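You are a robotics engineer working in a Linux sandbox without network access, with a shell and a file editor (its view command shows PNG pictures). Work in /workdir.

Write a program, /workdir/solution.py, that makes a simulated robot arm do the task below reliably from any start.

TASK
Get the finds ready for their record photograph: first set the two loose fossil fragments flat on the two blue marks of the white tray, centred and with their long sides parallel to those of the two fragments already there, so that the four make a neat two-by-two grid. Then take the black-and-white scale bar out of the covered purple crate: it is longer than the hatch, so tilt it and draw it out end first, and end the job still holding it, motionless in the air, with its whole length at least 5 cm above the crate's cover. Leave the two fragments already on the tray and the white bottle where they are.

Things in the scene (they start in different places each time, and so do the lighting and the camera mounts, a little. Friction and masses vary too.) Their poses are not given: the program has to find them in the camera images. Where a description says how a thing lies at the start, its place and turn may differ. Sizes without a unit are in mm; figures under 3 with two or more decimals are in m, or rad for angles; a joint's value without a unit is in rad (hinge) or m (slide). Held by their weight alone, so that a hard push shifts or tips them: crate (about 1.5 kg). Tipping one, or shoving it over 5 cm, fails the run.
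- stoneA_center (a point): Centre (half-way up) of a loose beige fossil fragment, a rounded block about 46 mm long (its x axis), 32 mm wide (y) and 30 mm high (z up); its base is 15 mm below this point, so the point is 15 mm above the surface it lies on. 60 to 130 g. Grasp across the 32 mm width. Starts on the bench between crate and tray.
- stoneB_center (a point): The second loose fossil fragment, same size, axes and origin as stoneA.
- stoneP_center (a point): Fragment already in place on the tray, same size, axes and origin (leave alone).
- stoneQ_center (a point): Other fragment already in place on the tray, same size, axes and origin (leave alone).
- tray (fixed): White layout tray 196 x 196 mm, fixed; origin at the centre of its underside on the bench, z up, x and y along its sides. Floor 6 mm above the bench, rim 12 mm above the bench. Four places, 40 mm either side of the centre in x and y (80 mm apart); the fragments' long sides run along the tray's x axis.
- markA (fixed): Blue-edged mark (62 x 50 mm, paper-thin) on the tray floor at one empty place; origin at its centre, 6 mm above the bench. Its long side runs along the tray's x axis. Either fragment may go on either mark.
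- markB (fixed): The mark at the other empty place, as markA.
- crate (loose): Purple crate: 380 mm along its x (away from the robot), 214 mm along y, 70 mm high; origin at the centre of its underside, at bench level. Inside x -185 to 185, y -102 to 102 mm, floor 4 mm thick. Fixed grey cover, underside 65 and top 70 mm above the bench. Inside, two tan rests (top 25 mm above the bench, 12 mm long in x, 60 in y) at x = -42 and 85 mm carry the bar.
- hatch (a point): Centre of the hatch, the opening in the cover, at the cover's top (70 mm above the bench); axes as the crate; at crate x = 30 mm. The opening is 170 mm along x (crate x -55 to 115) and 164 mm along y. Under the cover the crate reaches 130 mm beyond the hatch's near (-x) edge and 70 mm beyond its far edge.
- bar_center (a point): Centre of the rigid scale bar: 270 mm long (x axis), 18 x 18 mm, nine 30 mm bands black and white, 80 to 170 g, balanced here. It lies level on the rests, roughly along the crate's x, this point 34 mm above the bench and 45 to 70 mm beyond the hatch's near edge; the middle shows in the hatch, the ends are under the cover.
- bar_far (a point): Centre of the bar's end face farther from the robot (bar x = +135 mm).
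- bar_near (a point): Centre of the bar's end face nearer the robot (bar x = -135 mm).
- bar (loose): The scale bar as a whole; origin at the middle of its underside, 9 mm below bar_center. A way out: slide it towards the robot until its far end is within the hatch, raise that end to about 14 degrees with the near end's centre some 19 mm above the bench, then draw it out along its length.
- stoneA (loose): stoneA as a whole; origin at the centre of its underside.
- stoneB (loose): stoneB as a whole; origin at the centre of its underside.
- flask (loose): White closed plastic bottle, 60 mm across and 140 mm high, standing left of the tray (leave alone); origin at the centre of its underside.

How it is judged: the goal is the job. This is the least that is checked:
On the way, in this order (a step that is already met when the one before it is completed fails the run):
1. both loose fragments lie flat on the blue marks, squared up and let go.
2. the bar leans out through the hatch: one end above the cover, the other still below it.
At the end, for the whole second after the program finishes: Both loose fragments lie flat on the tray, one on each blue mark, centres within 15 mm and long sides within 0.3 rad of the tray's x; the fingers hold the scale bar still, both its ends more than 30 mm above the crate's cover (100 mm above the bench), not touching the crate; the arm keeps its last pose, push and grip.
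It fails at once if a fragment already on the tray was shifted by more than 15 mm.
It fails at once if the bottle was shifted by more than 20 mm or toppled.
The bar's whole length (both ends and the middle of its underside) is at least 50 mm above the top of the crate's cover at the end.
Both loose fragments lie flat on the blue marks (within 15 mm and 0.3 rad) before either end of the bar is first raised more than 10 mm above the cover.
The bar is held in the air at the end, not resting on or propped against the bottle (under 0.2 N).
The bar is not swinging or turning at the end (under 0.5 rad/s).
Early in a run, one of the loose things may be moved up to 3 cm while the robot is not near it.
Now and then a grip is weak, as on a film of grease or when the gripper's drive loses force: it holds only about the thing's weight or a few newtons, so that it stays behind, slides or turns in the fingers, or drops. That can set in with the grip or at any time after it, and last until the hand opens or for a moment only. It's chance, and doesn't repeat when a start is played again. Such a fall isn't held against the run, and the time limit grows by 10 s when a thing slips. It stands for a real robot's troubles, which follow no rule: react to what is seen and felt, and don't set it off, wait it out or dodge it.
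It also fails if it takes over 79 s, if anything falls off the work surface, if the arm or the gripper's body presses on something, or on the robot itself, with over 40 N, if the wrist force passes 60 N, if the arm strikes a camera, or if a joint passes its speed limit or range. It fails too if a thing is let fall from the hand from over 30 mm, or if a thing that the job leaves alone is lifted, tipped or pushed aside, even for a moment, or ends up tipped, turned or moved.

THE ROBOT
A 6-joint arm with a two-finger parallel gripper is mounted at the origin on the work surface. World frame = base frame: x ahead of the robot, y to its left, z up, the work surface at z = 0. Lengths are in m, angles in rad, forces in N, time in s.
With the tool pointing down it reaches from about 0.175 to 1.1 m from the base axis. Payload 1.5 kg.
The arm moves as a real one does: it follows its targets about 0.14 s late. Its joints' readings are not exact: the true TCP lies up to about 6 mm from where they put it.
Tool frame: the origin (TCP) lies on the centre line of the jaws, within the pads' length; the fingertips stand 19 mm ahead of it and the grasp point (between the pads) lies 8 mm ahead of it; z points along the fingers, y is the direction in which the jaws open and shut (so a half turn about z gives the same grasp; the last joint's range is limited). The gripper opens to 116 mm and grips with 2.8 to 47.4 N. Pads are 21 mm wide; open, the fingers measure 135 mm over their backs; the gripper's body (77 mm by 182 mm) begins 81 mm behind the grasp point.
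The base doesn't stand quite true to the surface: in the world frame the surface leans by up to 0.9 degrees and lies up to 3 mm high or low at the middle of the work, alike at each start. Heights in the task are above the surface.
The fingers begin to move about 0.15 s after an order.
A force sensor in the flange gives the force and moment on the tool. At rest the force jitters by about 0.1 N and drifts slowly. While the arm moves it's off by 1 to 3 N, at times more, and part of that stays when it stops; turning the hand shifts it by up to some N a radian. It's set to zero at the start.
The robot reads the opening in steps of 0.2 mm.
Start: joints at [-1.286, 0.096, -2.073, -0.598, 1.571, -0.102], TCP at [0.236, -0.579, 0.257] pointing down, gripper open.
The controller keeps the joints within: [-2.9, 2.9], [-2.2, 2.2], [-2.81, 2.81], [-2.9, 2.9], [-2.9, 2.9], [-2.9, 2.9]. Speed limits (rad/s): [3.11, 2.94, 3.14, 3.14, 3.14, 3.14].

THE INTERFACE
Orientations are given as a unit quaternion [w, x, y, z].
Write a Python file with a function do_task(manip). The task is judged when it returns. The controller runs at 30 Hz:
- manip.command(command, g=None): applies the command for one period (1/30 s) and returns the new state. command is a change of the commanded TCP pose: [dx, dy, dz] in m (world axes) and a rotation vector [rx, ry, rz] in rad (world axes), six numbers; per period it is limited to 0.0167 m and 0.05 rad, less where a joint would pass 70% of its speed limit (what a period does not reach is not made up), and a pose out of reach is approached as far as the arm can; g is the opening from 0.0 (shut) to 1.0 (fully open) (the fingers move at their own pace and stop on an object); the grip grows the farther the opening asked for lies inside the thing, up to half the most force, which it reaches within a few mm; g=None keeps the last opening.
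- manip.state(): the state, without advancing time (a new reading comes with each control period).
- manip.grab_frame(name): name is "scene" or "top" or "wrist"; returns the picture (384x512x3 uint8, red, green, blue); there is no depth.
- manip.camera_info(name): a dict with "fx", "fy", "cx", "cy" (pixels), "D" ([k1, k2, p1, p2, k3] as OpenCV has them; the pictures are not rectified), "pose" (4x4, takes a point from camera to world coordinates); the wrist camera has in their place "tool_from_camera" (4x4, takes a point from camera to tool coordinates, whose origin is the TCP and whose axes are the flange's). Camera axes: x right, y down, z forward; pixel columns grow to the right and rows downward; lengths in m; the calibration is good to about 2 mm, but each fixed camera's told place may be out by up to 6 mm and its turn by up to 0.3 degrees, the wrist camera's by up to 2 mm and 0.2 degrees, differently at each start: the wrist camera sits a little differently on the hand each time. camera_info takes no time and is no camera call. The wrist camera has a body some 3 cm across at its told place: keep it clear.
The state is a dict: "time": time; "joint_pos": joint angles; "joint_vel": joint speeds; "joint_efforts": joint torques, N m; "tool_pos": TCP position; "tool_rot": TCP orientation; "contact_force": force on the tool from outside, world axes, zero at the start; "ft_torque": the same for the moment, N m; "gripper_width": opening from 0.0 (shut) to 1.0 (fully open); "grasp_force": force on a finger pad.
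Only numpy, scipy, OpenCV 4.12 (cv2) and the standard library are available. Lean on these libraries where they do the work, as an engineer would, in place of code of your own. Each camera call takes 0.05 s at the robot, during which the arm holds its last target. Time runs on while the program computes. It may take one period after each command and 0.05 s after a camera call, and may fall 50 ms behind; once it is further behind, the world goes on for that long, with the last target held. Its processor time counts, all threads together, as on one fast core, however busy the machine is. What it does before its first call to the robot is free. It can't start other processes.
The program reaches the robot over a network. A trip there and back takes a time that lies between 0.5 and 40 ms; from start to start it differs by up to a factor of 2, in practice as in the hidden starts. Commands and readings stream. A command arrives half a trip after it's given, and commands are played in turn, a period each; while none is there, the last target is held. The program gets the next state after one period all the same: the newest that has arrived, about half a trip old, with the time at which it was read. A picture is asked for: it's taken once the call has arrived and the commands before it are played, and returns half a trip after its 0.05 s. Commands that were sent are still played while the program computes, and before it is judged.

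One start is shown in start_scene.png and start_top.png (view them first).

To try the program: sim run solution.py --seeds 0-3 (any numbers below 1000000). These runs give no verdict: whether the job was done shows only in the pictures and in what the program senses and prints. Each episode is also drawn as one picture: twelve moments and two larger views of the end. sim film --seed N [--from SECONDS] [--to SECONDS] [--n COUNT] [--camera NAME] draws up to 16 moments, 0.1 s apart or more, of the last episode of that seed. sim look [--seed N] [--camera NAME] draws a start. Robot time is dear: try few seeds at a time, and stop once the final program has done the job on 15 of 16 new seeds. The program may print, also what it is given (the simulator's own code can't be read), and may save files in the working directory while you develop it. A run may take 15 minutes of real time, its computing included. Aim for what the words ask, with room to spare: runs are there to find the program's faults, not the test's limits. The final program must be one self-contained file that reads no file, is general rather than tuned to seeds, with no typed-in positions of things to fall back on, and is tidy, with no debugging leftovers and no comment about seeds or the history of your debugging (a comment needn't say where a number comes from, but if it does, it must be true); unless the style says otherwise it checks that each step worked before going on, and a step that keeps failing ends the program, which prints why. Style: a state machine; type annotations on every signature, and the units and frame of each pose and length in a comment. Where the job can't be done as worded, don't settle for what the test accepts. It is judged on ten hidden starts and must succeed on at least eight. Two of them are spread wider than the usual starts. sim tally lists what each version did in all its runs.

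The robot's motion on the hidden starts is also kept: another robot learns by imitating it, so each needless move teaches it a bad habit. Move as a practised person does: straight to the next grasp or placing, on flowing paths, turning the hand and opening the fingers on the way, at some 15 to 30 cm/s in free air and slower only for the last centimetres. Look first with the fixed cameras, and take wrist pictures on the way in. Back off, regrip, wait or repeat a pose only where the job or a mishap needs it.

View /workdir/start_scene.png

View /workdir/start_top.png

```bash
cd /workdir; ls -la; sim --help; sim run --help; sim film --help; sim look --help; python3 -V; nproc
```

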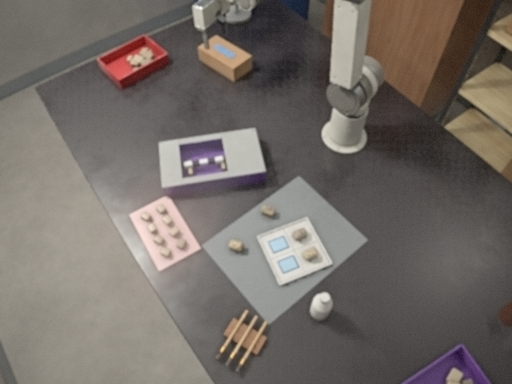

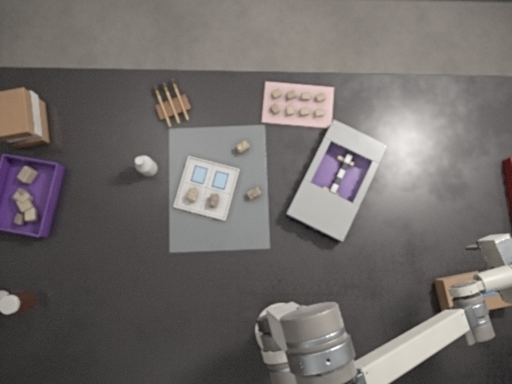

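```text
total 508
drwxr-xr-x  3 agent agent   4096 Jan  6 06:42 .
drwxr-xr-x 23 root  root    4096 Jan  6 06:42 ..
drwxr-xr-x  2 agent agent   4096 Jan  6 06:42 pics
-rw-r--r--  1 agent agent 259569 Jan  1  1970 start_scene.png
-rw-r--r--  1 agent agent 243243 Jan  1  1970 start_top.png
usage: sim [-h] {run,look,film,tally} ...

positional arguments:
  {run,look,film,tally}

options:
  -h, --help            show this help message and exit
usage: sim run [-h] [--seeds SEEDS] [--film] program

positional arguments:
  program

options:
  -h, --help     show this help message and exit
  --seeds SEEDS
  --film
usage: sim film [-h] [--seed SEED] [--from START] [--to STOP] [--n N]
                [--camera CAMERA]

options:
  -h, --help       show this help message and exit
  --seed SEED
  --from START
  --to STOP
  --n N
  --camera CAMERA
usage: sim look [-h] [--seed SEED] [--camera CAMERA]

options:
  -h, --help       show this help message and exit
  --seed SEED
  --camera CAMERA
Python 3.13.15
4
```

```bash
cd /workdir; ls pics; for s in 0 1 2 3; do sim look --seed $s; done; sim look --seed 0 --camera wrist; ls pics; python3 -c "import cv2,scipy,numpy;print(cv2.__version__,scipy.__version__,numpy.__version__)"; python3 -c "import matplotlib"
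```

```text
picture: /workdir/pics/look_1.png
picture: /workdir/pics/look_2.png
picture: /workdir/pics/look_3.png
picture: /workdir/pics/look_4.png
picture: /workdir/pics/look_5.png
look_1.png
look_2.png
look_3.png
look_4.png
look_5.png
4.12.0 1.16.1 2.3.5
Traceback (most recent call last):
  File "<string>", line 1, in <module>
    import matplotlib
ModuleNotFoundError: No module named 'matplotlib'
```

View /workdir/pics/look_1.png

View /workdir/pics/look_2.png

View /workdir/pics/look_5.png

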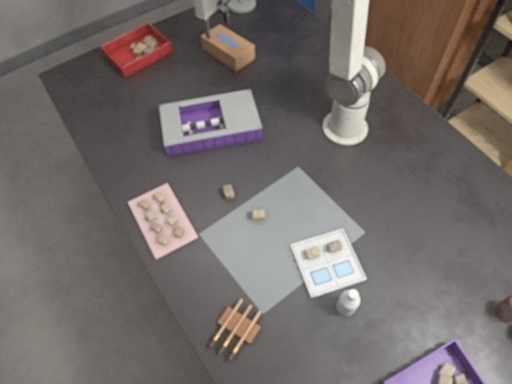

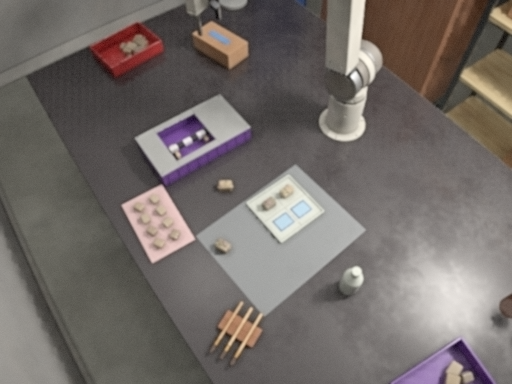

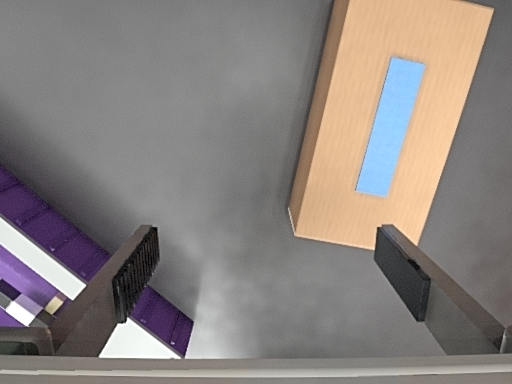

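```bash
cd /workdir; mkdir -p dev data; cat > dev/probe0.py <<'E'
import numpy as np, cv2, pickle, time
def do_task(m):
    np.set_printoptions(precision=4,suppress=True)
    d={}
    s=m.state(); print(s)
    for n in ('scene','top','wrist'):
        d[n]=(m.grab_frame(n),m.camera_info(n)); print(n,d[n][1])
    d['s']=s
    pickle.dump(d,open('/workdir/data/p0_%d.pkl'%(time.time()*1000),'wb'))
E
sim run dev/probe0.py --seeds 0; ls data pics; for s in 0 1 2 3 4 5 6 7 8 9 10 11; do sim look --seed $s --camera top; done
```

```text
seed 0: ran (1.46 s)
  peaks (forces smoothed over 0.04 s; joint_speed as a share of its limit): {'wrist_N': 0.02, 'joint_speed': 0.0}
  printed:
    {'time': 0.0, 'joint_pos': array([-1.2855,  0.096 , -2.0738, -0.5975,  1.5708, -0.1025]), 'joint_vel': array([ 0.0007, -0.0005, -0.002 , -0.0014, -0.0018, -0.0004]), 'joint_efforts': array([  0.1524, -29.1896,  20.5456,  -2.3531,   0.0026,   0.0025]), 'tool_pos': array([ 0.2362, -0.5782,  0.2567]), 'tool_rot': array([-0.0005,  0.8301, -0.5576, -0.0006]), 'contact_force': array([0., 0., 0.]), 'ft_torque': array([-0.0001, -0.0009,  0.0005]), 'grasp_force': 0.0, 'gripper_width': 0.9992932253059819}
    scene {'fx': 414.31561260314083, 'fy': 414.31561260314083, 'cx': 264.82368349939566, 'cy': 193.74155027192754, 'D': array([-0.1136,  0.    ,  0.    ,  0.    ,  0.    ]), 'pose': array([[-0.815 ,  0.4911, -0.3077,  0.9182],
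           [ 0.5795,  0.6917, -0.431 ,  0.7357],
           [ 0.0012, -0.5295, -0.8483,  1.3026],
           [ 0.    ,  0.    ,  0.    ,  1.    ]])}
    top {'fx': 428.52218304333127, 'fy': 428.52218304333127, 'cx': 257.87852547915475, 'cy': 187.70013599526519, 'D': array([-0.0059,  0.    ,  0.    ,  0.    ,  0.    ]), 'pose': array([[-0.0073, -0.9864,  0.164 ,  0.2422],
           [-0.9999,  0.0052, -0.013 ,  0.1087],
           [ 0.012 , -0.1641, -0.9864,  1.5435],
           [ 0.    ,  0.    ,  0.    ,  1.    ]])}
    wrist {'fx': 360.3212244544891, 'fy': 360.3212244544891, 'cx': 255.80401446153903, 'cy': 187.36103350065972, 'D': array([-0.0469,  0.    ,  0.    ,  0.    ,  0.    ]), 'tool_from_camera': array([[-0.0009, -0.9656, -0.2601,  0.0769],
           [ 1.    , -0.0012,  0.0009, -0.0053],
           [-0.0012, -0.2601,  0.9656, -0.1589],
           [ 0.    ,  0.    ,  0.    ,  1.    ]])}
1 run
data:
p0_1799217775151.pkl

pics:
look_1.png
look_2.png
look_3.png
look_4.png
look_5.png
picture: /workdir/pics/look_6.png
picture: /workdir/pics/look_7.png
picture: /workdir/pics/look_8.png
picture: /workdir/pics/look_9.png
picture: /workdir/pics/look_10.png
picture: /workdir/pics/look_11.png
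picture: /workdir/pics/look_12.png
picture: /workdir/pics/look_13.png
picture: /workdir/pics/look_14.png
picture: /workdir/pics/look_15.png
picture: /workdir/pics/look_16.png
picture: /workdir/pics/look_17.png
```

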